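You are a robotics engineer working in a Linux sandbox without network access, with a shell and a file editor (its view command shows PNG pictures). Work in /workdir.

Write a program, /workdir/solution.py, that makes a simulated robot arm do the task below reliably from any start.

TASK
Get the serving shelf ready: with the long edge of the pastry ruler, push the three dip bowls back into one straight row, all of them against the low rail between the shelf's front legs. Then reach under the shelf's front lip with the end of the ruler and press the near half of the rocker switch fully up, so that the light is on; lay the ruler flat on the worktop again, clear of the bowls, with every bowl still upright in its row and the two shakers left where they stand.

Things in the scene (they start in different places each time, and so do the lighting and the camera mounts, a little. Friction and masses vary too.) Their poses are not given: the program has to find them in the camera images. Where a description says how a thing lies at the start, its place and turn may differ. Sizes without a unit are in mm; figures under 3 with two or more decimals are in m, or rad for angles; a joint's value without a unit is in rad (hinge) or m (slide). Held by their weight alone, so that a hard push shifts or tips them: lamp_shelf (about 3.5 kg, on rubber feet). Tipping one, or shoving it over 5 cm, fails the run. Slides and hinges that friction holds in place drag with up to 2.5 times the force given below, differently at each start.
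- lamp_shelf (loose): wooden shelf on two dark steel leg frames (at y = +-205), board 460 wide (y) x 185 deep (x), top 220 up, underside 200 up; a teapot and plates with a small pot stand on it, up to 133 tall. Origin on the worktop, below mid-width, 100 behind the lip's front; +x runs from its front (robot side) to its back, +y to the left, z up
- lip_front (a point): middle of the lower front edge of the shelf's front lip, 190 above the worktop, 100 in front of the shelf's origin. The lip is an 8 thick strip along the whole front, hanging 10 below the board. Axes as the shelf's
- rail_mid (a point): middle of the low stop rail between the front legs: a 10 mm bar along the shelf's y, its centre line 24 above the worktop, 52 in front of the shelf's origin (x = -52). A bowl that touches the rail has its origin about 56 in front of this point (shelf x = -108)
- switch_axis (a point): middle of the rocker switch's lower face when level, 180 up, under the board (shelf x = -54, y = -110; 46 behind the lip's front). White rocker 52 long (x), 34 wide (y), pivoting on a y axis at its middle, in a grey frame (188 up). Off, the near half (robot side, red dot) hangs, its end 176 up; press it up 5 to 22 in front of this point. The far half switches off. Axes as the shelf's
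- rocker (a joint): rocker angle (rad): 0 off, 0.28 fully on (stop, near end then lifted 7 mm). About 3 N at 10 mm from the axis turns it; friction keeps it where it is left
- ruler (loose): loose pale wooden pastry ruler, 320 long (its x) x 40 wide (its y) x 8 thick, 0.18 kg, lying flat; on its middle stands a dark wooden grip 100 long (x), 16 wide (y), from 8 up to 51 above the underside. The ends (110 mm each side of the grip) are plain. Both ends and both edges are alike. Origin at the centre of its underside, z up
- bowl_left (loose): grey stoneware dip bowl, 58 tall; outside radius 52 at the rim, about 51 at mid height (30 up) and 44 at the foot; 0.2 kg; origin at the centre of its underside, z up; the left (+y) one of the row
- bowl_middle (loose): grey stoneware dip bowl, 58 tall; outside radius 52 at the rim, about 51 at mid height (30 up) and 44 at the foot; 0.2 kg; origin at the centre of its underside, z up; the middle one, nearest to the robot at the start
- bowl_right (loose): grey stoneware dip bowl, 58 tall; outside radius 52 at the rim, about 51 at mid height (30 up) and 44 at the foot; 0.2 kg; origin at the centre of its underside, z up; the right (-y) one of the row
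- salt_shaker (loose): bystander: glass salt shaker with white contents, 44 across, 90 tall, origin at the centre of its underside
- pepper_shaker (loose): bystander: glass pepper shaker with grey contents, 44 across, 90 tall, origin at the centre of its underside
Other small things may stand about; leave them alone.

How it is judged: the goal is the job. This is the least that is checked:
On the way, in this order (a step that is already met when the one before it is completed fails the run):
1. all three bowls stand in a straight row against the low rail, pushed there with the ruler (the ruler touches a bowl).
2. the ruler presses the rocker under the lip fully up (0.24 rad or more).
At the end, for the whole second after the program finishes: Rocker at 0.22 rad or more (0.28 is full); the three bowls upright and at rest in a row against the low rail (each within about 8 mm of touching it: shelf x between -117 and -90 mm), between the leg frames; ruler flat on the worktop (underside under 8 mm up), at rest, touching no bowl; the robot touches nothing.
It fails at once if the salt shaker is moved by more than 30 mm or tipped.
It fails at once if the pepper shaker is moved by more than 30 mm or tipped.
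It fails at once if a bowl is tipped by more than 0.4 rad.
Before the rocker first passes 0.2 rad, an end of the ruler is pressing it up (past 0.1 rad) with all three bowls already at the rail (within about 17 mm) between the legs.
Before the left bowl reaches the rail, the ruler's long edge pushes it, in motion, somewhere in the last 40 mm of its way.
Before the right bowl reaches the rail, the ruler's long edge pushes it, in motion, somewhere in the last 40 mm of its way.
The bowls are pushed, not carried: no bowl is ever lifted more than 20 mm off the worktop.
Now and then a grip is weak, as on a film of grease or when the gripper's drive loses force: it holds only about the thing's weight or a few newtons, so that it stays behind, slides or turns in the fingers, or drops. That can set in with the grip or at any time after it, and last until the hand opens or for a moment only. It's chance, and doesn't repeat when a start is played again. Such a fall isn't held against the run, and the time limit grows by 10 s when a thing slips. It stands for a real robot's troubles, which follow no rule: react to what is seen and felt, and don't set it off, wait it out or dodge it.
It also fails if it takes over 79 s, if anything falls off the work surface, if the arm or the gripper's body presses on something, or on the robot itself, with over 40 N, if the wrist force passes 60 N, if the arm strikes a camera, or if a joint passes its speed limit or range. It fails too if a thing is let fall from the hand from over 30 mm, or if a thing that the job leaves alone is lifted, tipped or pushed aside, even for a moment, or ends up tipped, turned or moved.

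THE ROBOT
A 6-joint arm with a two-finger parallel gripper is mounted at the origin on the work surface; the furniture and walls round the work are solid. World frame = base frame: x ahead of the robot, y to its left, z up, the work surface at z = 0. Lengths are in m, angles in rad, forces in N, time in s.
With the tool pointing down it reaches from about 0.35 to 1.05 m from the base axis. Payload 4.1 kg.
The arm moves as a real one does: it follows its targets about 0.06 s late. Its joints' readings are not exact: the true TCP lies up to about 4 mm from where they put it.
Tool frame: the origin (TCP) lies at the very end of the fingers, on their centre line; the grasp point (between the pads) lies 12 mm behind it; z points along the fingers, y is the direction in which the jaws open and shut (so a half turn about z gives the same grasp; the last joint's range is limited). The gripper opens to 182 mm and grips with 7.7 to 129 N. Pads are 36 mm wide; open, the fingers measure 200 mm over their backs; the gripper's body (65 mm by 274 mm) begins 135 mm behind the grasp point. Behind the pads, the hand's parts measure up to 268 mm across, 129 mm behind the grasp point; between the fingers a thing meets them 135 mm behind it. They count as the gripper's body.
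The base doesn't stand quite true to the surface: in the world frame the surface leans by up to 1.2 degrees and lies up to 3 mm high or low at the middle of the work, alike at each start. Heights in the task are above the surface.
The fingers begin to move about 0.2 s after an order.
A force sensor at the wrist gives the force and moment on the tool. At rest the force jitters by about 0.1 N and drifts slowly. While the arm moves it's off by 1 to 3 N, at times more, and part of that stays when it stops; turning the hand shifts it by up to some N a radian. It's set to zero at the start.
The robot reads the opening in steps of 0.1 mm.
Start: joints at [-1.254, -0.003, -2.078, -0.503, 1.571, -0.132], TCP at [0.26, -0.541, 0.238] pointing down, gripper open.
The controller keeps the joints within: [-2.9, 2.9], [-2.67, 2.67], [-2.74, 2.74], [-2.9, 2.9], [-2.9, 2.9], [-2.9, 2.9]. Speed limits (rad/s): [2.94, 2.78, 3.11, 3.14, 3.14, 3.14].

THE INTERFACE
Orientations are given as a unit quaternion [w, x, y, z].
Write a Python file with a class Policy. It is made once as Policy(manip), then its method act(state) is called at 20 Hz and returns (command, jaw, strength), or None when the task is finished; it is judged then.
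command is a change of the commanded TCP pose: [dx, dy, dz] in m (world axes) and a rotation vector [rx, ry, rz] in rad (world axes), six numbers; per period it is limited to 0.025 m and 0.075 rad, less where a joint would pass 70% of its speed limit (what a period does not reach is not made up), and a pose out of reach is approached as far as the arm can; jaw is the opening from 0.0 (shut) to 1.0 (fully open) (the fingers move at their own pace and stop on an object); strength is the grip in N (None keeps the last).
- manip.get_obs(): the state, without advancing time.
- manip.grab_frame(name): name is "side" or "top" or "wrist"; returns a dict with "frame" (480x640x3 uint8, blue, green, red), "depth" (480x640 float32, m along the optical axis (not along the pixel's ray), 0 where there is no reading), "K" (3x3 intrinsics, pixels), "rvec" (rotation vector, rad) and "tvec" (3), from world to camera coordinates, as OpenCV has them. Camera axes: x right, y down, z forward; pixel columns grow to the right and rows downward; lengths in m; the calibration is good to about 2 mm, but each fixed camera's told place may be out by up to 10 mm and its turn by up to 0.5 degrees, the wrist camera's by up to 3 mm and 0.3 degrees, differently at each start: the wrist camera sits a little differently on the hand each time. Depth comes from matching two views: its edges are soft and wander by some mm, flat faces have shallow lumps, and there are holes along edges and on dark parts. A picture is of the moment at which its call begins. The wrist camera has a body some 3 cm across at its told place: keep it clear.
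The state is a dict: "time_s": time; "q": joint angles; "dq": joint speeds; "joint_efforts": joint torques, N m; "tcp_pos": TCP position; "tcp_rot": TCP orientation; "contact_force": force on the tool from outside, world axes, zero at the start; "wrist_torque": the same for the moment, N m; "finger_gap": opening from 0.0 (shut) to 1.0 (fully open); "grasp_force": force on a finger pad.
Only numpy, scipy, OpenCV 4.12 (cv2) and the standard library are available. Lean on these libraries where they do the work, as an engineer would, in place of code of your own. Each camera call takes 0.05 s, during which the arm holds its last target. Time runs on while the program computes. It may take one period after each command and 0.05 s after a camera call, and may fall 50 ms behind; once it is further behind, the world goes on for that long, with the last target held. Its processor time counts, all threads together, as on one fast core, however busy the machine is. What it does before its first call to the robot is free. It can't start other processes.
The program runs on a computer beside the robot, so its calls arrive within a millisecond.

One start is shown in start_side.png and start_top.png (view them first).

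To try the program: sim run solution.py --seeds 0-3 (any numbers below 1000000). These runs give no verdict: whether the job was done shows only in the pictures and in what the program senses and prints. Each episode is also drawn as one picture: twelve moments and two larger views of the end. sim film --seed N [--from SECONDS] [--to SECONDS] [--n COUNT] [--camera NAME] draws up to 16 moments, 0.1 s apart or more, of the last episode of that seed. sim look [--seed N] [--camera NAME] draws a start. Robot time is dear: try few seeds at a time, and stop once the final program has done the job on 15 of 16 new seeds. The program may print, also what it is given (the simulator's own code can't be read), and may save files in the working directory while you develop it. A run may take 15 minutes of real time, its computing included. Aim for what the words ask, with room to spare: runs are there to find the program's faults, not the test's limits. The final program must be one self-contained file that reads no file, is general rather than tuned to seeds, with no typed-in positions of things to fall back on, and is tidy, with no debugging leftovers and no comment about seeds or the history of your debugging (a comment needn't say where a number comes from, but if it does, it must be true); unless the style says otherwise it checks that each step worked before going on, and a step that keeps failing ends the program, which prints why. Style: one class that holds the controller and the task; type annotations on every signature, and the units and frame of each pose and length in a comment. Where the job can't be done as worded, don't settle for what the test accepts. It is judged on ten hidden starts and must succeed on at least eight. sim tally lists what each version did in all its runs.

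View /workdir/start_side.png

View /workdir/start_top.png

```bash
cd /workdir; ls -la; sim --help; sim run --help; sim look --help; sim film --help; nproc; python3 -V
```

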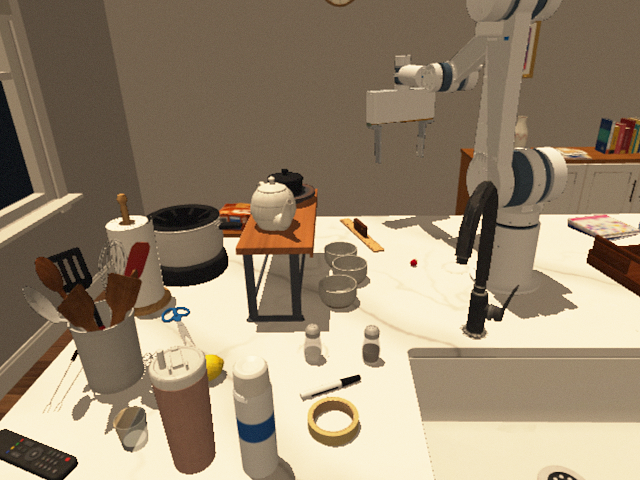

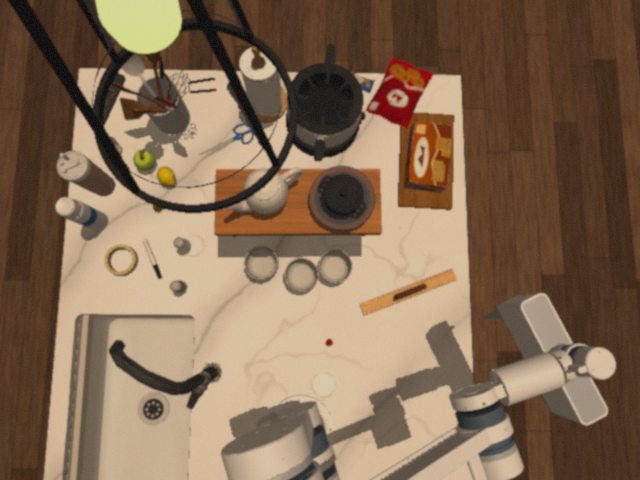

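```text
total 980
drwxr-xr-x  3 agent agent   4096 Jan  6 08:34 .
drwxr-xr-x 23 root  root    4096 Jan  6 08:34 ..
drwxr-xr-x  2 agent agent   4096 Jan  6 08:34 pics
-rw-r--r--  1 agent agent 501601 Jan  1  1970 start_side.png
-rw-r--r--  1 agent agent 485836 Jan  1  1970 start_top.png
usage: sim [-h] {run,look,film,tally} ...

positional arguments:
  {run,look,film,tally}

options:
  -h, --help            show this help message and exit
usage: sim run [-h] [--seeds SEEDS] [--film] program

positional arguments:
  program

options:
  -h, --help     show this help message and exit
  --seeds SEEDS
  --film
usage: sim look [-h] [--seed SEED] [--camera CAMERA]

options:
  -h, --help       show this help message and exit
  --seed SEED
  --camera CAMERA
usage: sim film [-h] [--seed SEED] [--from START] [--to STOP] [--n N]
                [--camera CAMERA]

options:
  -h, --help       show this help message and exit
  --seed SEED
  --from START
  --to STOP
  --n N
  --camera CAMERA
4
Python 3.13.15
```

```bash
cd /workdir; mkdir -p dev; cat > dev/grab.py <<'E'
import numpy as np, pickle, time, os
class Policy:
    def __init__(s, manip):
        s.m=manip
    def act(s, st):
        d={n:s.m.grab_frame(n) for n in ("side","top","wrist")}
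        d['st']=st
        i=len([f for f in os.listdir('/workdir/dev') if f.startswith('f0_')])
        pickle.dump(d,open(f'/workdir/dev/f0_{i}.pkl','wb'))
        print(st)
        for n in ("side","top","wrist"): print(n,d[n]['K'],d[n]['rvec'],d[n]['tvec'])
        return None
E
time sim run dev/grab.py --seeds 0-5; ls dev pics; python3 -c "import matplotlib; print('mpl')"; pip list 2>/dev/null
```

```text
seed 0: ran (1.45 s)
  peaks (forces smoothed over 0.04 s; joint_speed as a share of its limit): {'wrist_N': 0.03, 'joint_speed': 0.0}
  printed:
    {'time_s': 0.0, 'q': array([-1.25352588, -0.00296672, -2.07830234, -0.50315137,  1.57080355,
           -0.13156798]), 'dq': array([ 0.00075073, -0.00048064, -0.00226148, -0.00074094, -0.00153282,
           -0.0002837 ]), 'joint_efforts': array([-5.96321848e-03, -2.87301655e+01,  2.84798281e+01, -6.44179917e+00,
           -1.78218548e-02,  3.39877105e-03]), 'tcp_pos': array([ 0.26020062, -0.54014643,  0.23779796]), 'tcp_rot': array([-4.45875277e-04,  8.46734495e-01, -5.32015237e-01, -5.31784585e-04]), 'contact_force': array([0., 0., 0.]), 'wrist_torque': array([-6.06161435e-05, -8.52888504e-04,  5.15921126e-04]), 'grasp_force': 0.0, 'finger_gap': 1.0000658761528327}
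    side [[449.78681999   0.         324.95034739]
     [  0.         449.78681999 238.19290493]
     [  0.           0.           1.        ]] [ 0.05077006 -2.57756954  1.72252013] [0.53908268 0.13150608 1.33242923]
    top [[452.73812909   0.         313.17322896]
     [  0.         452.73812909 247.99091158]
     [  0.           0.           1.        ]] [ 2.14461964 -2.14355075  0.17889226] [0.0031579  0.57331764 1.36153095]
    wrist [[477.32923009   0.         314.377287  ]
     [  0.         477.32923009 242.09087696]
     [  0.           0.           1.        ]] [-0.6837455   3.00308983  0.31629388] [0.00866659 0.56009741 0.61217737]
seed 1: ran (1.45 s)
  peaks (forces smoothed over 0.04 s; joint_speed as a share of its limit): {'wrist_N': 0.03, 'joint_speed': 0.0}
  printed:
    {'time_s': 0.0, 'q': array([-1.25349422, -0.0029377 , -2.0783465 , -0.50318288,  1.57081249,
           -0.13148424]), 'dq': array([-4.55527532e-04,  3.69690960e-04, -2.00420431e-03, -8.75501935e-05,
            1.82383683e-03,  1.23832905e-03]), 'joint_efforts': array([-4.16775794e-03, -2.87410226e+01,  2.84839259e+01, -6.44056959e+00,
           -8.67258744e-03,  7.79715833e-03]), 'tcp_pos': array([ 0.26021565, -0.54012284,  0.23776142]), 'tcp_rot': array([-4.62584331e-04,  8.46720626e-01, -5.32037284e-01, -5.44985605e-04]), 'contact_force': array([0., 0., 0.]), 'wrist_torque': array([0.00988546, 0.00658993, 0.00372495]), 'grasp_force': 0.0, 'finger_gap': 1.0000658761528327}
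    side [[449.78681999   0.         324.95034739]
     [  0.         449.78681999 238.19290493]
     [  0.           0.           1.        ]] [ 0.03201311 -2.60310899  1.70786569] [0.53404525 0.12704612 1.35688822]
    top [[452.73812909   0.         313.17322896]
     [  0.         452.73812909 247.99091158]
     [  0.           0.           1.        ]] [ 2.13755986 -2.17735094  0.15485233] [9.98322636e-04 5.34143971e-01 1.36804088e+00]
    wrist [[477.32923009   0.         314.377287  ]
     [  0.         477.32923009 242.09087696]
     [  0.           0.           1.        ]] [-0.6837455   3.00308983  0.31629388] [0.00866417 0.56009785 0.61217465]
seed 2: ran (1.45 s)
  peaks (forces smoothed over 0.04 s; joint_speed as a share of its limit): {'wrist_N': 0.03, 'joint_speed': 0.0}
  printed:
    {'time_s': 0.0, 'q': array([-1.2534516 , -0.00293662, -2.07832613, -0.50315432,  1.57077805,
           -0.13145883]), 'dq': array([-0.00067305, -0.0007194 ,  0.00059463,  0.00061442,  0.00097862,
           -0.00156633]), 'joint_efforts': array([-5.93347480e-03, -2.87483209e+01,  2.84795045e+01, -6.44196423e+00,
           -1.70705772e-02, -5.87714799e-03]), 'tcp_pos': array([ 0.26022882, -0.54011659,  0.23776655]), 'tcp_rot': array([-4.52272438e-04,  8.46725209e-01, -5.32029983e-01, -5.59570155e-04]), 'contact_force': array([0., 0., 0.]), 'wrist_torque': array([-0.00015175,  0.00143614,  0.00108299]), 'grasp_force': 0.0, 'finger_gap': 1.0000658761528327}
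    side [[449.78681999   0.         324.95034739]
     [  0.         449.78681999 238.19290493]
     [  0.           0.           1.        ]] [ 0.03424461 -2.58249619  1.69605206] [0.56939466 0.11938416 1.34100499]
    top [[452.73812909   0.         313.17322896]
     [  0.         452.73812909 247.99091158]
     [  0.           0.           1.        ]] [ 2.10943594 -2.17327203  0.16801968] [0.0093465  0.55903456 1.39042522]
    wrist [[477.32923009   0.         314.377287  ]
     [  0.         477.32923009 242.09087696]
     [  0.           0.           1.        ]] [-0.6837455   3.00308983  0.31629388] [0.00866442 0.56010361 0.61217138]
seed 3: ran (1.45 s)
  peaks (forces smoothed over 0.04 s; joint_speed as a share of its limit): {'wrist_N': 0.03, 'joint_speed': 0.0}
  printed:
    {'time_s': 0.0, 'q': array([-1.25348231, -0.00294232, -2.07835776, -0.50315792,  1.57085511,
           -0.13150092]), 'dq': array([-0.00096032,  0.00093375, -0.00032374,  0.00096165, -0.00042294,
           -0.00115669]), 'joint_efforts': array([-1.28632219e-02, -2.87605828e+01,  2.84776392e+01, -6.43267533e+00,
           -1.31635241e-02, -1.10041533e-03]), 'tcp_pos': array([ 0.26023067, -0.54010279,  0.2377519 ]), 'tcp_rot': array([-4.89076127e-04,  8.46728213e-01, -5.32025186e-01, -5.43546278e-04]), 'contact_force': array([0., 0., 0.]), 'wrist_torque': array([-0.00778228,  0.00121892,  0.00593263]), 'grasp_force': 0.0, 'finger_gap': 1.0000658761528327}
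    side [[449.78681999   0.         324.95034739]
     [  0.         449.78681999 238.19290493]
     [  0.           0.           1.        ]] [ 0.11242074 -2.60173484  1.7108613 ] [0.54518086 0.14740206 1.33757612]
    top [[452.73812909   0.         313.17322896]
     [  0.         452.73812909 247.99091158]
     [  0.           0.           1.        ]] [ 2.13900656 -2.16455117  0.15780114] [-0.00563321  0.5522327   1.39073381]
    wrist [[477.32923009   0.         314.377287  ]
     [  0.         477.32923009 242.09087696]
     [  0.           0.           1.        ]] [-0.6837455   3.00308983  0.31629388] [0.00866617 0.5600987  0.61217616]
seed 4: ran (1.45 s)
  peaks (forces smoothed over 0.04 s; joint_speed as a share of its limit): {'wrist_N': 0.03, 'joint_speed': 0.0}
  printed:
    {'time_s': 0.0, 'q': array([-1.25348676, -0.00293637, -2.07833508, -0.50313253,  1.5708191 ,
           -0.13150308]), 'dq': array([-0.00031219,  0.00047526, -0.0010108 , -0.00079358, -0.00088345,
            0.00013124]), 'joint_efforts': array([-7.37740635e-03, -2.87547450e+01,  2.84776021e+01, -6.43868085e+00,
           -2.44751246e-02, -4.44385522e-03]), 'tcp_pos': array([ 0.26021853, -0.54011071,  0.23775624]), 'tcp_rot': array([-4.77982311e-04,  8.46727609e-01, -5.32026142e-01, -5.58368966e-04]), 'contact_force': array([0., 0., 0.]), 'wrist_torque': array([ 0.00138052, -0.00258202,  0.0120826 ]), 'grasp_force': 0.0, 'finger_gap': 1.0000658761528327}
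    side [[449.78681999   0.         324.95034739]
     [  0.         449.78681999 238.19290493]
     [  0.           0.           1.        ]] [ 0.11801251 -2.59394188  1.72430062] [0.5526601  0.16872466 1.34104125]
    top [[452.73812909   0.         313.17322896]
     [  0.         452.73812909 247.99091158]
     [  0.           0.           1.        ]] [ 2.1075452  -2.18144508  0.18583173] [0.00192212 0.57211178 1.34798645]
    wrist [[477.32923009   0.         314.377287  ]
     [  0.         477.32923009 242.09087696]
     [  0.           0.           1.        ]] [-0.6837455   3.00308983  0.31629388] [0.00866294 0.56009641 0.61217429]
seed 5: ran (1.45 s)
  peaks (forces smoothed over 0.04 s; joint_speed as a share of its limit): {'wrist_N': 0.03, 'joint_speed': 0.0}
  printed:
    {'time_s': 0.0, 'q': array([-1.25347993, -0.00296994, -2.07834331, -0.5032062 ,  1.57082511,
           -0.13154286]), 'dq': array([ 0.00035245,  0.00190315, -0.00136506, -0.00157185,  0.00045927,
           -0.00031112]), 'joint_efforts': array([-6.55843491e-03, -2.87699198e+01,  2.84693092e+01, -6.43486471e+00,
           -2.66973260e-02,  3.94159495e-03]), 'tcp_pos': array([ 0.26023071, -0.54012871,  0.23778766]), 'tcp_rot': array([-4.48698034e-04,  8.46740038e-01, -5.32006427e-01, -5.18339090e-04]), 'contact_force': array([0., 0., 0.]), 'wrist_torque': array([-0.01162818, -0.00408976, -0.00099205]), 'grasp_force': 0.0, 'finger_gap': 1.0000658761528327}
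    side [[449.78681999   0.         324.95034739]
     [  0.         449.78681999 238.19290493]
     [  0.           0.           1.        ]] [ 0.01135625 -2.59877885  1.69845795] [0.54446668 0.10744051 1.34237731]
    top [[452.73812909   0.         313.17322896]
     [  0.         452.73812909 247.99091158]
     [  0.           0.           1.        ]] [ 2.11651023 -2.16296112  0.18878769] [-4.55115517e-04  5.61680213e-01  1.37893197e+00]
    wrist [[477.32923009   0.         314.377287  ]
     [  0.         477.32923009 242.09087696]
     [  0.           0.           1.        ]] [-0.6837455   3.00308983  0.31629388] [0.00866611 0.56010333 0.61217326]
6 run
dev:
f0_0.pkl
f0_1.pkl
f0_2.pkl
f0_3.pkl
f0_4.pkl
f0_5.pkl
grab.py

pics:

real	0m9.766s
user	0m0.022s
sys	0m0.004s
Traceback (most recent call last):
  File "<string>", line 1, in <module>
    import matplotlib; print('mpl')
    ^^^^^^^^^^^^^^^^^
ModuleNotFoundError: No module named 'matplotlib'
```

```bash
cd /workdir; cat > dev/u.py <<'E'
import numpy as np, cv2, pickle
from scipy.spatial.transform import Rotation as Rot
def cloud(f):
    d=f['depth'];K=f['K'];R=cv2.Rodrigues(np.array(f['rvec'],float))[0];t=np.array(f['tvec']).ravel()
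    v,u=np.mgrid[:480,:640]
    P=np.stack([(u-K[0,2])/K[0,0]*d,(v-K[1,2])/K[1,1]*d,d],-1)
    return (P-t)@R, d>0
def campos(f):
    R=cv2.Rodrigues(np.array(f['rvec'],float))[0];return -R.T@np.array(f['tvec']).ravel(),R.T
def hcol(f,lo=-0.02,hi=0.25):
    P,ok=cloud(f)
    im=cv2.applyColorMap((np.clip((P[...,2]-lo)/(hi-lo),0,1)*255).astype(np.uint8),cv2.COLORMAP_TURBO);im[~ok]=0
    return im
E
cat > dev/v.py <<'E'
from u import *
D=[pickle.load(open(f'f0_{i}.pkl','rb')) for i in range(6)]
cv2.imwrite('a.png',np.vstack([np.hstack([D[i+j*3]['top']['frame'] for i in range(3)]) for j in range(2)]))
cv2.imwrite('b.png',np.vstack([np.hstack([D[0][n]['frame'] for n in ('side','top','wrist')]),np.hstack([hcol(D[0][n]) for n in ('side','top','wrist')])]))
for n in ('side','top','wrist'): print(n,campos(D[0][n]))
st=D[0]['st'];q=st['tcp_rot'];R=Rot.from_quat(q,scalar_first=True).as_matrix();p,Rc=campos(D[0]['wrist'])
print(R,R.T@(p-st['tcp_pos']),R.T@Rc)
E
cd dev; python3 v.py
```

View /workdir/dev/a.png

View /workdir/dev/b.png

```text
side (array([0.46867847, 1.20743481, 0.65612581]), array([[-0.99706636, -0.04612632,  0.06108223],
       [-0.07435957,  0.39452321, -0.91587231],
       [ 0.01814746, -0.91772752, -0.39679575]]))
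top (array([ 0.35274537, -0.00181415,  1.45420103]), array([[-0.01226352, -0.99014908,  0.13947907],
       [-0.99990911,  0.01136208, -0.00725737],
       [ 0.0056011 , -0.13955539, -0.99019842]]))
wrist (array([ 0.29962128, -0.60517273,  0.48222231]), array([[-0.90147896, -0.42353877, -0.08916617],
       [-0.43282171,  0.88165014,  0.18803826],
       [-0.00102813,  0.20810559, -0.97810583]]))
[[ 4.33897812e-01 -9.00962002e-01 -4.00070303e-04]
 [-9.00960938e-01 -4.33897925e-01  1.40658973e-03]
 [-1.44087357e-03 -2.49868490e-04 -9.99998931e-01]] [ 0.07536473 -0.00731682 -0.24457743] [[-1.19280925e-03 -9.78404739e-01 -2.06694807e-01]
 [ 9.99998984e-01 -1.00583258e-03 -1.00968511e-03]
 [ 7.79980324e-04 -2.06695802e-01  9.78404945e-01]]
```

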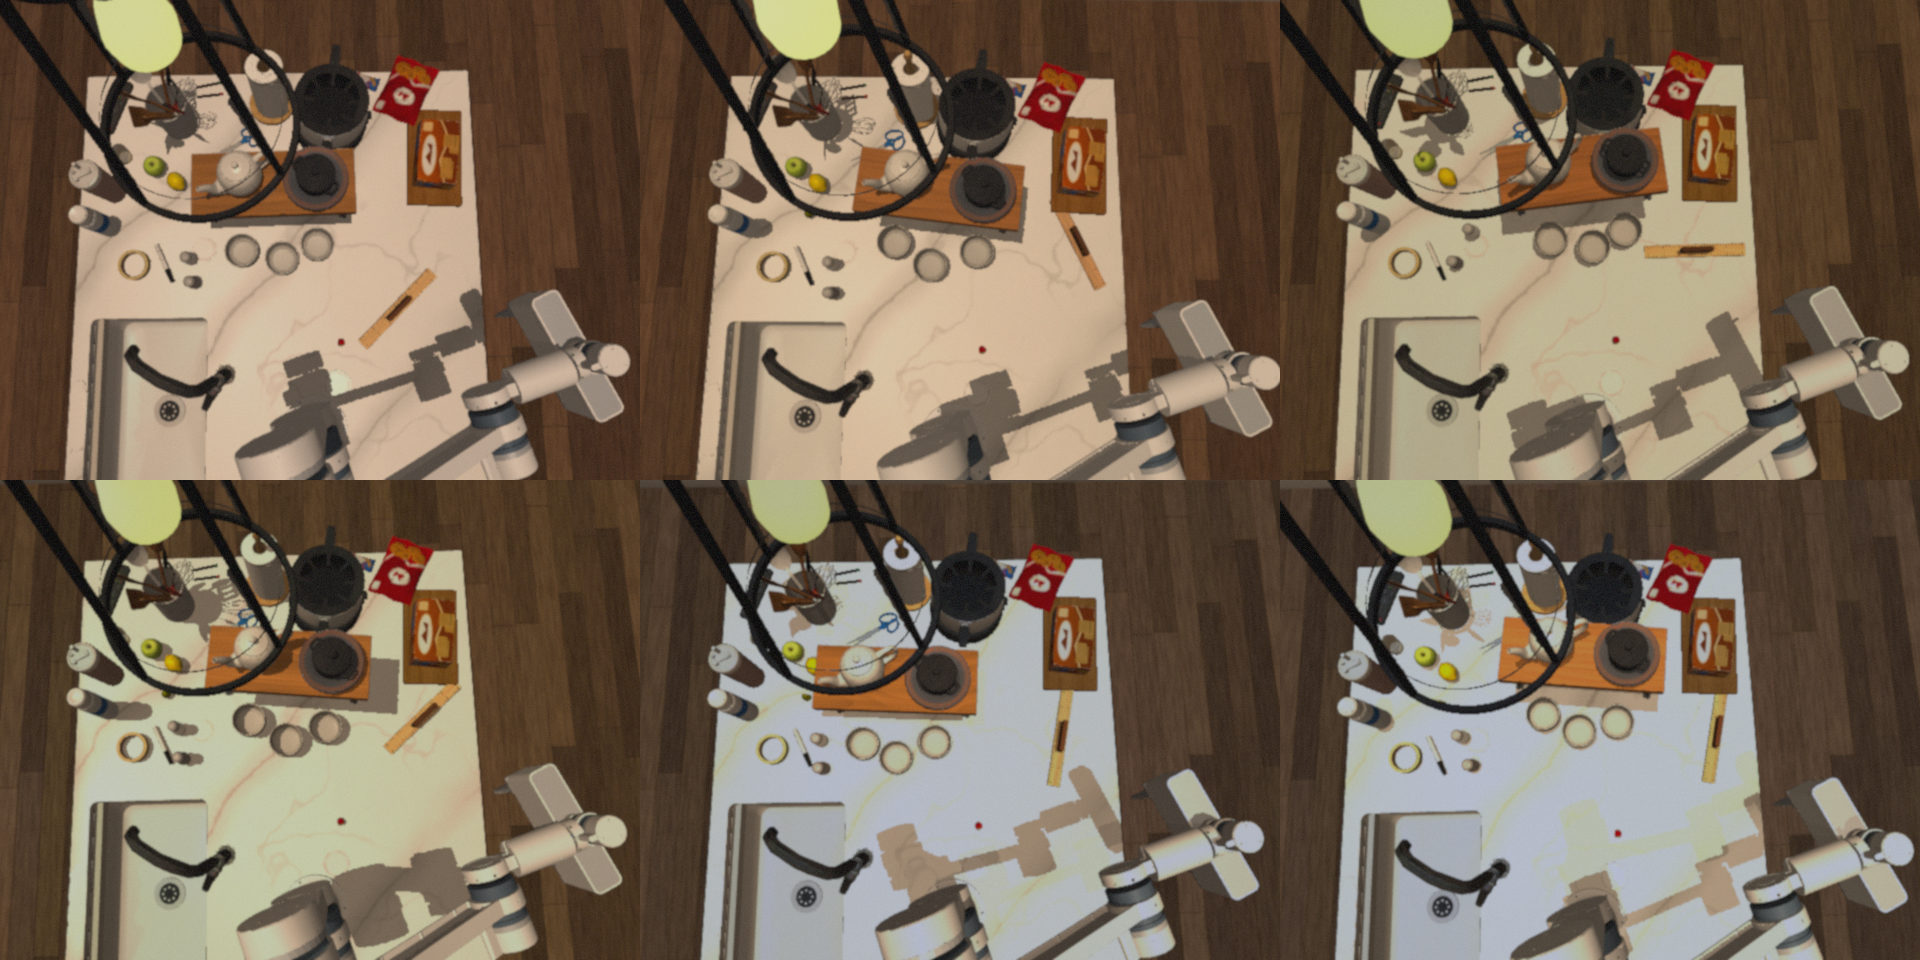

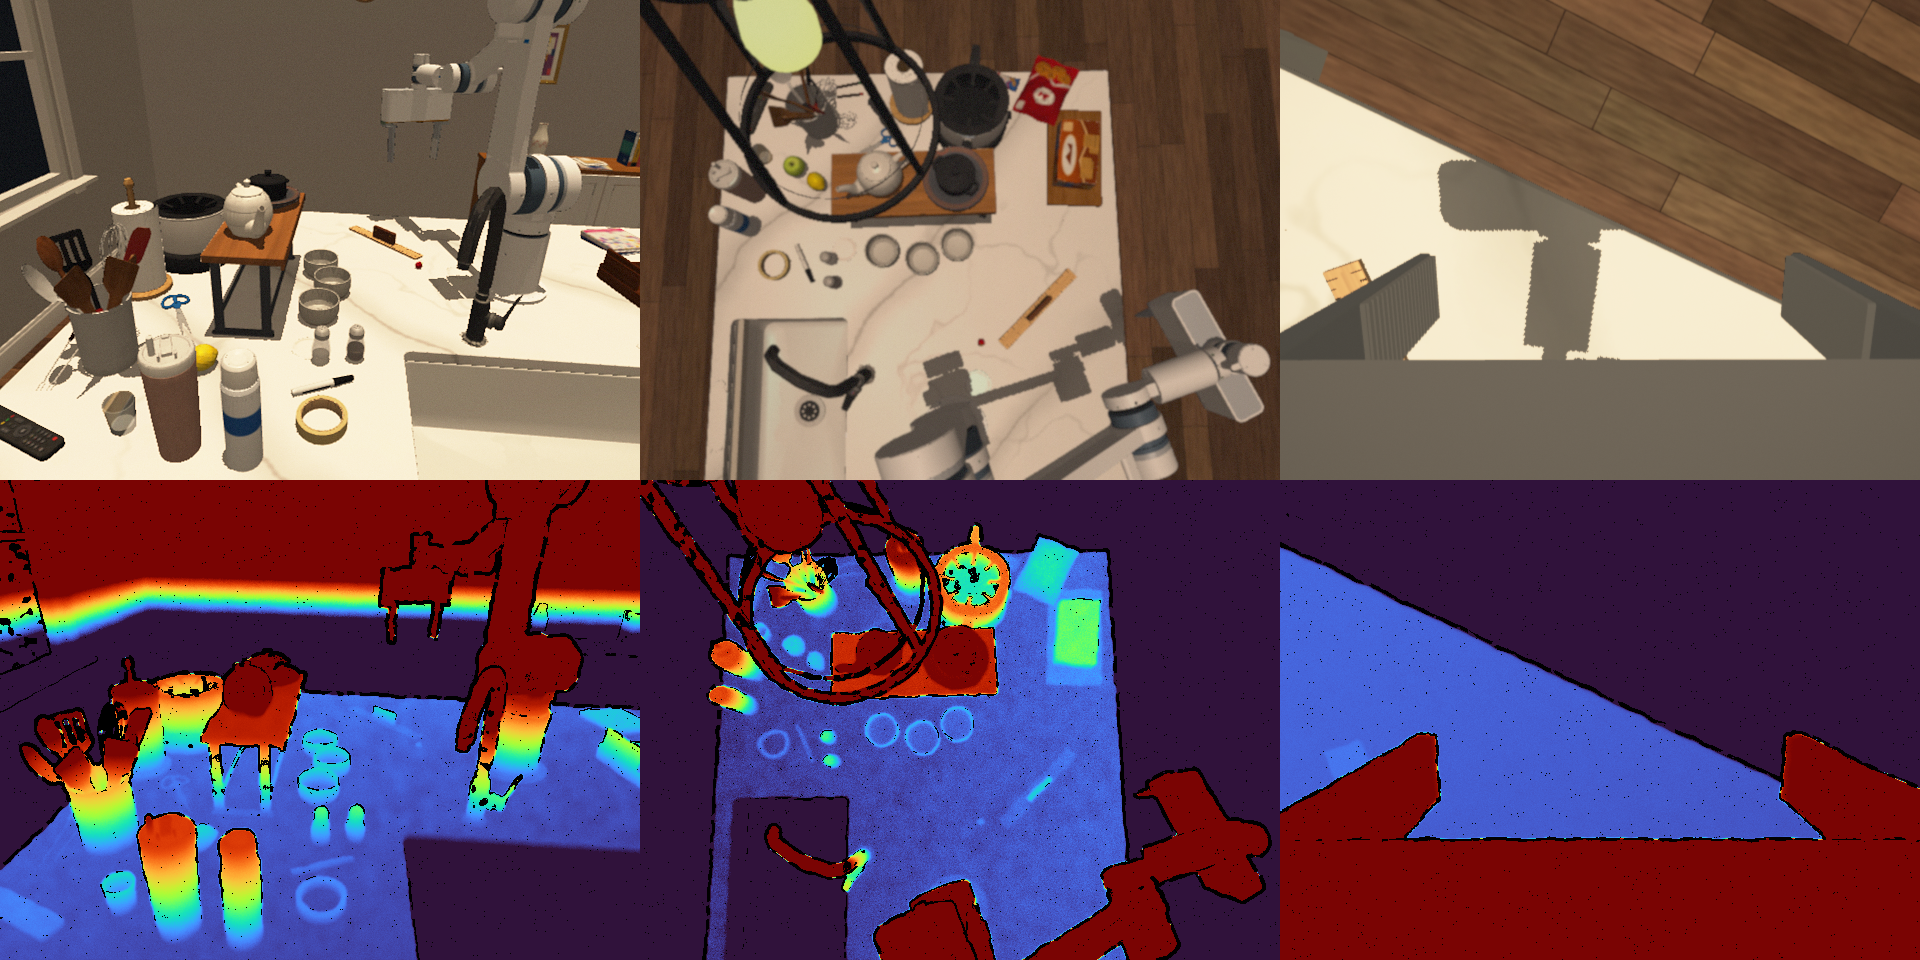

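```bash
cd /workdir/dev; cat > v.py <<'E'
from u import *
D=[pickle.load(open(f'f0_{i}.pkl','rb')) for i in range(6)]
ims=[]
for d in D:
    f=d['top'];P,ok=cloud(f)
    m=ok&(abs(P[...,2])<0.03)&(P[...,0]>0.2)&(P[...,0]<0.8)&(abs(P[...,1])<0.45)
    Q=P[m]
    for th in(0.03,0.01,0.005,0.004):
        A=np.c_[Q[:,:2],np.ones(len(Q))]
        if th==0.03:c=np.linalg.lstsq(A,Q[:,2],rcond=None)[0]
        k=abs(A@c-Q[:,2])<th; c=np.linalg.lstsq(A[k],Q[k,2],rcond=None)[0]
    print(c,np.std((A@c-Q[:,2])[k]))
    h=P[...,2]-P[...,0]*c[0]-P[...,1]*c[1]-c[2]
    im=cv2.applyColorMap((np.clip((h+0.01)/0.07,0,1)*255).astype(np.uint8),cv2.COLORMAP_TURBO);im[~ok]=0
    ims.append(cv2.resize(im[170:380,170:490],None,fx=2,fy=2,interpolation=cv2.INTER_NEAREST))
    b=ok&(abs(h-0.22)<0.008)&(P[...,0]>0.45)&(P[...,0]<0.85)&(abs(P[...,1])<0.35)
    print(np.percentile(P[b][:,0],[1,99]),np.percentile(P[b][:,1],[1,99]))
cv2.imwrite('a.png',np.vstack([np.hstack(ims[:3]),np.hstack(ims[3:])]))
cv2.imwrite('b.png',cv2.resize(D[0]['side']['frame'][40:380,180:560],None,fx=3,fy=3,interpolation=cv2.INTER_CUBIC))
E
python3 v.py
```

View /workdir/dev/a.png

View /workdir/dev/b.png

```text
[ 0.00577788 -0.01343676  0.0012194 ] 0.00212276833713448
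[0.62507635 0.80237493] [-0.12598371  0.32304189]
[ 0.00692637 -0.00744959  0.00220004] 0.0021055381442070167
[0.60739006 0.82398706] [-0.18013538  0.27203433]
[ 0.00607099 -0.00204857 -0.00315801] 0.0021142482199637764
[0.63077407 0.83652266] [-0.20348886  0.24568677]
[ 0.0111097  -0.00469438  0.00107647] 0.002126101924583278
[0.61880744 0.82552137] [-0.16724356  0.28045422]
[ 0.00881866 -0.00667336 -0.00981118] 0.002128637550662429
[0.58024452 0.77496341] [-0.07565873  0.34722509]
[ 0.00610312 -0.00807856 -0.00920085] 0.0021112901898372124
[0.64946992 0.84336574] [-0.22081542  0.23032455]
```

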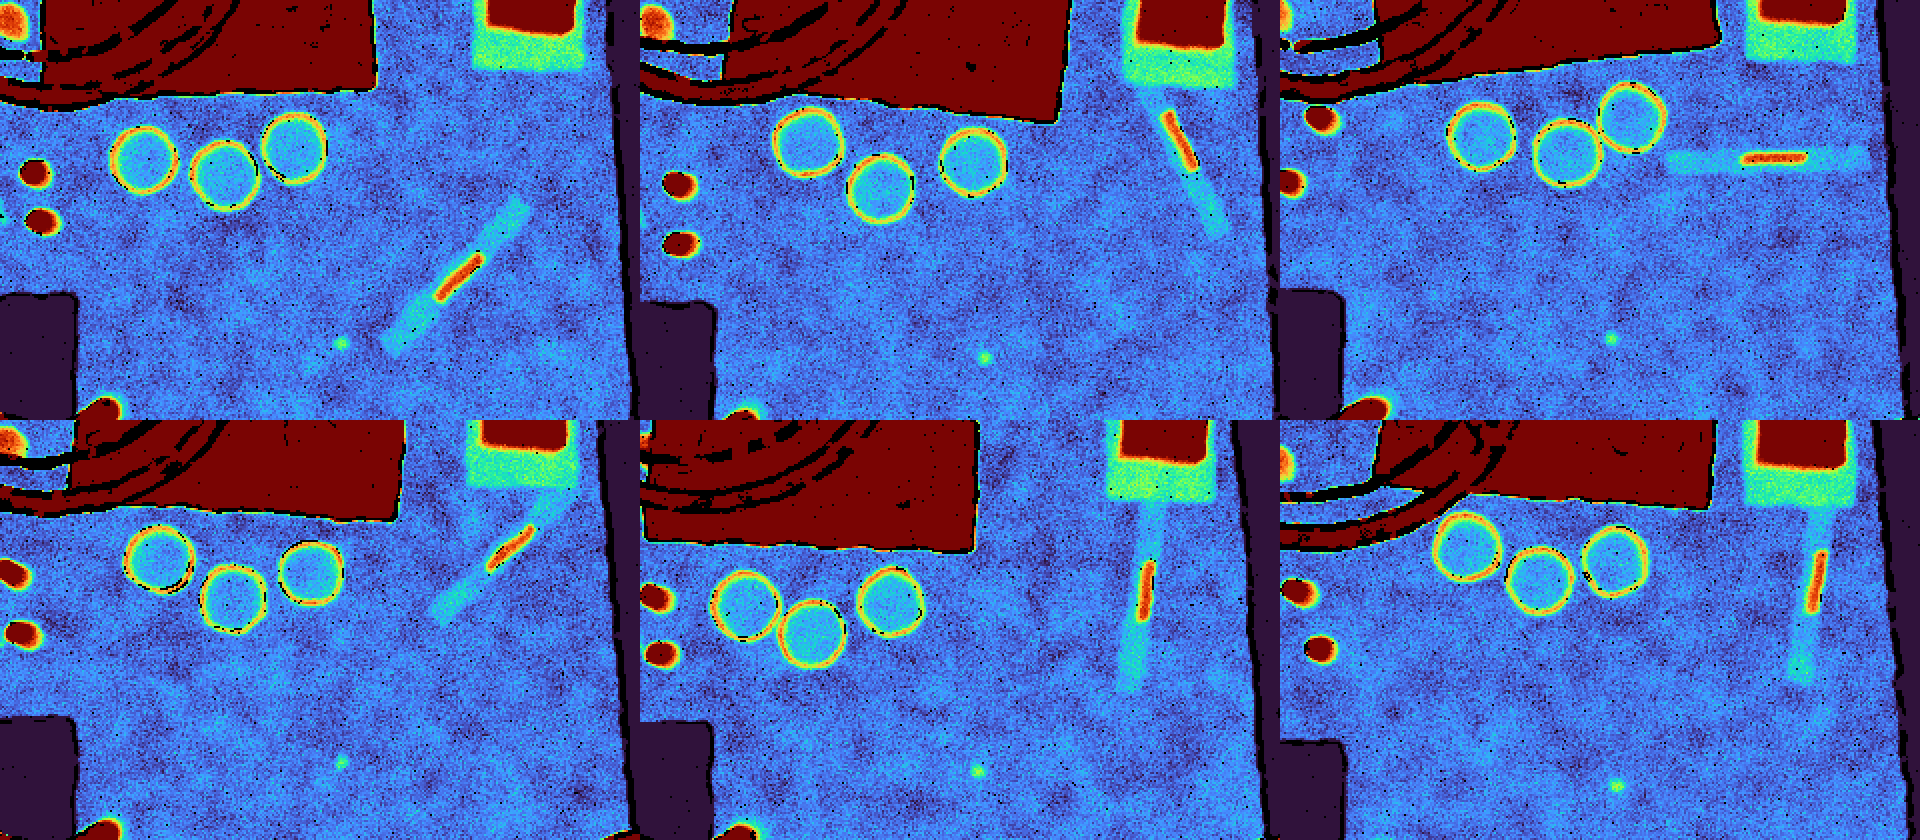

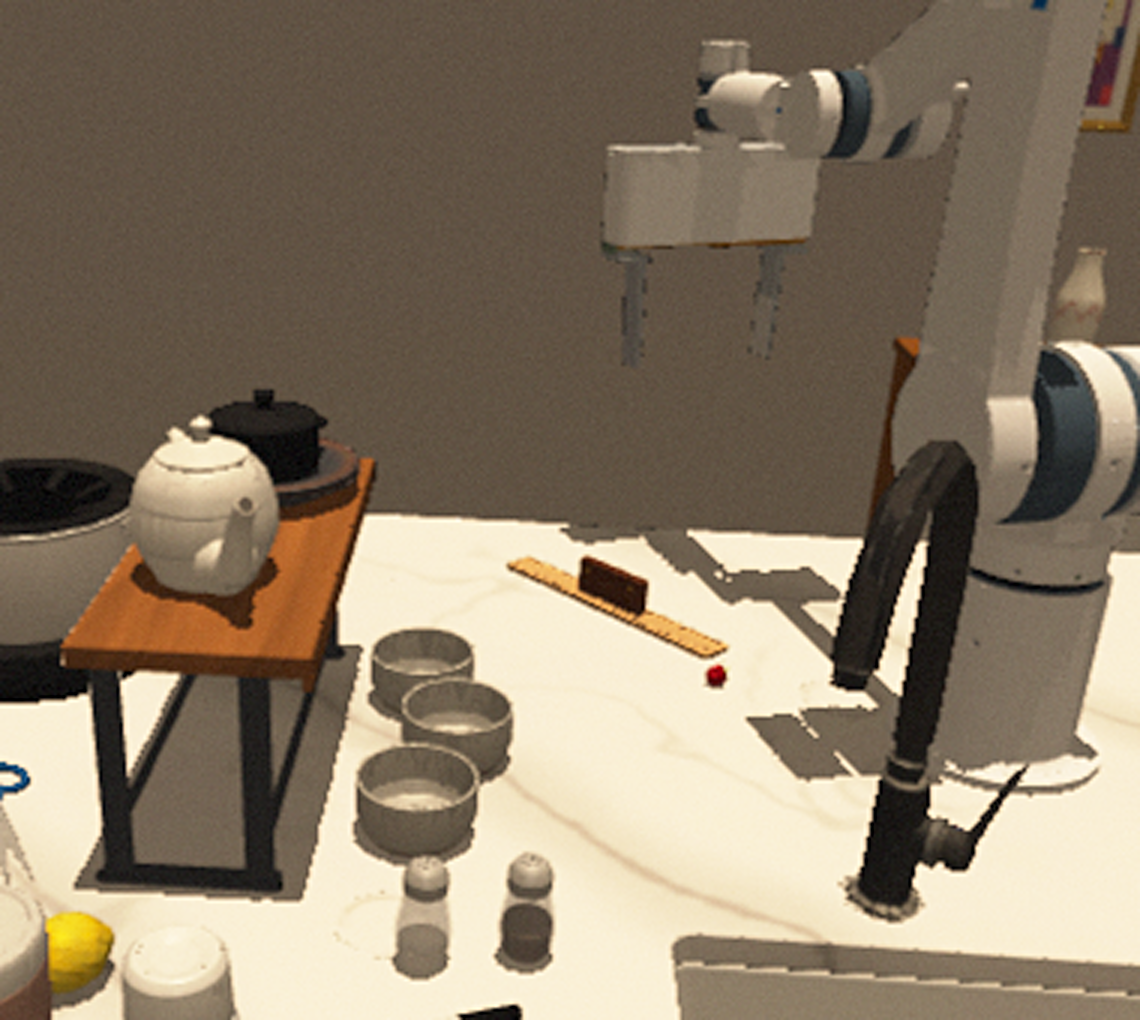

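```bash
cd /workdir/dev; cat > ex.py <<'E'
import numpy as np, pickle, cv2
from scipy.spatial.transform import Rotation as Rot
def ori(h,t=0,p=0): return Rot.from_euler('ZYX',[h,-t,np.pi+p])
def cloud(f):
    d=f['depth'];K=f['K'];R=cv2.Rodrigues(np.array(f['rvec'],float))[0];t=np.array(f['tvec']).ravel()
    v,u=np.mgrid[:480,:640]
    P=np.stack([(u-K[0,2])/K[0,0]*d,(v-K[1,2])/K[1,1]*d,d],-1)
    return (P-t)@R, d>0
class Policy:
    def __init__(s, manip):
        s.m=manip; s.g=s.run(); s.log=[]; s.F={}; s.jaw=1.0; s.f=80
    def act(s, st):
        s.st=st; s.log.append(st)
        try: return next(s.g)
        except StopIteration:
            pickle.dump((s.log,s.F),open('/workdir/dev/ex.pkl','wb')); return None
    def go(s,p,e,T):
        p0,e0=s.p.copy(),s.e.copy();p=np.array(p);e=np.array(e,float);n=int(T*20)
        for i in range(1,n+1):
            u=i/n;u=u*u*(3-2*u)
            pn,en=p0+(p-p0)*u,e0+(e-e0)*u
            c=np.r_[pn-s.p,(ori(*en)*ori(*s.e).inv()).as_rotvec()]
            s.p,s.e=pn,en
            yield c,s.jaw,s.f
        yield from s.wait(6)
        print(round(s.st['time_s'],2),'err',np.round(s.st['tcp_pos']-s.p,4),np.round((Rot.from_quat(s.st['tcp_rot'],scalar_first=True)*ori(*s.e).inv()).as_rotvec(),4),'q',np.round(s.st['q'],2),'F',np.round(s.st['contact_force'],2),np.round(s.st['wrist_torque'],2),s.st['finger_gap']*182,s.st['grasp_force'])
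    def wait(s,n):
        for i in range(n): yield np.zeros(6),s.jaw,s.f
    def snap(s,k):
        s.F[k]={n:s.m.grab_frame(n) for n in('wrist','side','top')};s.F[k]['st']=s.st
    def run(s):
        s.p=s.st['tcp_pos'].copy();a=Rot.from_quat(s.st['tcp_rot'],scalar_first=True).as_matrix()
        s.e=np.array([np.arctan2(a[1,0],a[0,0]),0,0])
        f=s.m.grab_frame('top');P,ok=cloud(f)
        m=np.zeros_like(ok);m[290:325,380:415]=1;m&=ok&(P[...,2]>0.04)
        Q=P[m][:,:2];c=Q.mean(0);d=np.linalg.svd(Q-c)[2][0];h=np.arctan2(d[1],d[0])+np.pi/2;h=(h+np.pi/2+.5)%np.pi-np.pi/2-.5
        print(c,h)
        yield from s.go([.26,-.54,.3],s.e,.6)
        yield from s.go([.45,-.1,.3],[-.2,0.2,0],2)
        yield from s.go([.47,.1,.25],[0,0.35,0],1.5);s.snap('shelf')
        yield from s.go([.5,.1,.25],[0,0.2,0],1);s.snap('shelf2')
        yield from s.go([*c,.15],[h,.2,0],2);s.snap('r1')
        yield from s.go([*c,.08],[h,.2,0],1);s.snap('r2')
        yield from s.go([*c,.028],[h,.2,0],1)
        s.jaw=0.3
        yield from s.wait(25);s.snap('r3')
        yield from s.go([*c,.15],[h,.2,0],1);s.snap('r4')
        yield from s.go([.40,.1,.15],[0,.2,0],2);s.snap('r5')
        yield from s.go([.38,.1,.06],[0,.2,0],1);s.snap('r6')
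        yield from s.go([.42,0,.2],[0,.2,0],1)
        yield from s.go([.42,0,.165],[1.57,.2,0.2],2);s.snap('r7')
        yield from s.go([.42,0,.165],[-1.57,.2,-0.2],4);s.snap('r8')
        yield from s.go([.42,0.05,.1],[0,.2,0],2)
        yield from s.go([.42,0.05,.034],[0,.2,0],1)
        s.jaw=1
        yield from s.wait(25)
        yield from s.go([.42,0.05,.15],[0,.2,0],1)
E
cd ..; sim run dev/ex.py --seeds 0; ls pics; cd dev; cat > v.py <<'E'
from u import *
L,F=pickle.load(open('ex.pkl','rb'))
k=['shelf','shelf2','r1','r2','r3','r4','r6','r7','r8']
cv2.imwrite('a.png',np.vstack([np.hstack([F[x]['wrist']['frame'] for x in k[j*3:j*3+3]]) for j in range(3)]))
cv2.imwrite('b.png',np.vstack([np.hstack([hcol(F[x]['wrist'],-.01,.25 if x not in('r1','r2','r3','r6') else .08) for x in k[j*3:j*3+3]]) for j in range(3)]))
E
python3 v.py
```

View /workdir/dev/a.png

View /workdir/dev/b.png

```text
seed 0: stopped at 6.65 s: the program stopped with an error, or used up its computing time (6.65 s)
  peaks (forces smoothed over 0.04 s; joint_speed as a share of its limit): {'wrist_N': 2.41, 'joint_speed': 0.23}
  printed:
    /workdir/dev/ex.py:36: RuntimeWarning: Mean of empty slice.
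      Q=P[m][:,:2];c=Q.mean(0);d=np.linalg.svd(Q-c)[2][0];h=np.arctan2(d[1],d[0])+np.pi/2;h=(h+np.pi/2+.5)%np.pi-np.pi/2-.5
    numpy/_core/_methods.py:136: RuntimeWarning: invalid value encountered in divide
      ret = um.true_divide(
    Traceback (most recent call last):
    ValueError: expected 6 finite numbers
    [nan nan] -1.5707963267948966
    0.95 err [ 0.0003 -0.0005  0.001 ] [-0.0007 -0.0002 -0.    ] q [-1.25 -0.07 -1.98 -0.34  1.57 -0.13] F [-0.09 -0.09 -0.06] [ 0.01 -0.   -0.01] 182.01198945981557 0.0
    3.25 err [-0.0001 -0.0004  0.001 ] [-0.0017  0.0004  0.0014] q [-0.42 -0.55 -2.42 -0.5   1.61 -0.22] F [-1.04 -0.52 -0.15] [0.07 0.4  0.  ] 182.01198945981557 0.0
    5.05 err [-0.0005  0.001   0.0003] [0.0012 0.0004 0.0027] q [ 0.06 -0.44 -2.63 -0.97  1.55  0.05] F [-1.63 -0.61 -0.45] [-0.01  0.7   0.  ] 182.01198945981557 0.0
    6.5 err [ 0.0007 -0.0006  0.0008] [-0.0006  0.0001 -0.0004] q [ 0.05 -0.32 -2.44 -0.75  1.56  0.05] F [-1.42 -0.33 -0.32] [-0.02  0.41  0.  ] 182.01198945981557 0.0
seed 0 drawn, picture: /workdir/pics/film_7_0.png
1 run
film_7_0.png
Traceback (most recent call last):
  File "/workdir/dev/v.py", line 2, in <module>
    L,F=pickle.load(open('ex.pkl','rb'))
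                    ~~~~^^^^^^^^^^^^^^^
FileNotFoundError: [Errno 2] No such file or directory: 'ex.pkl'
```

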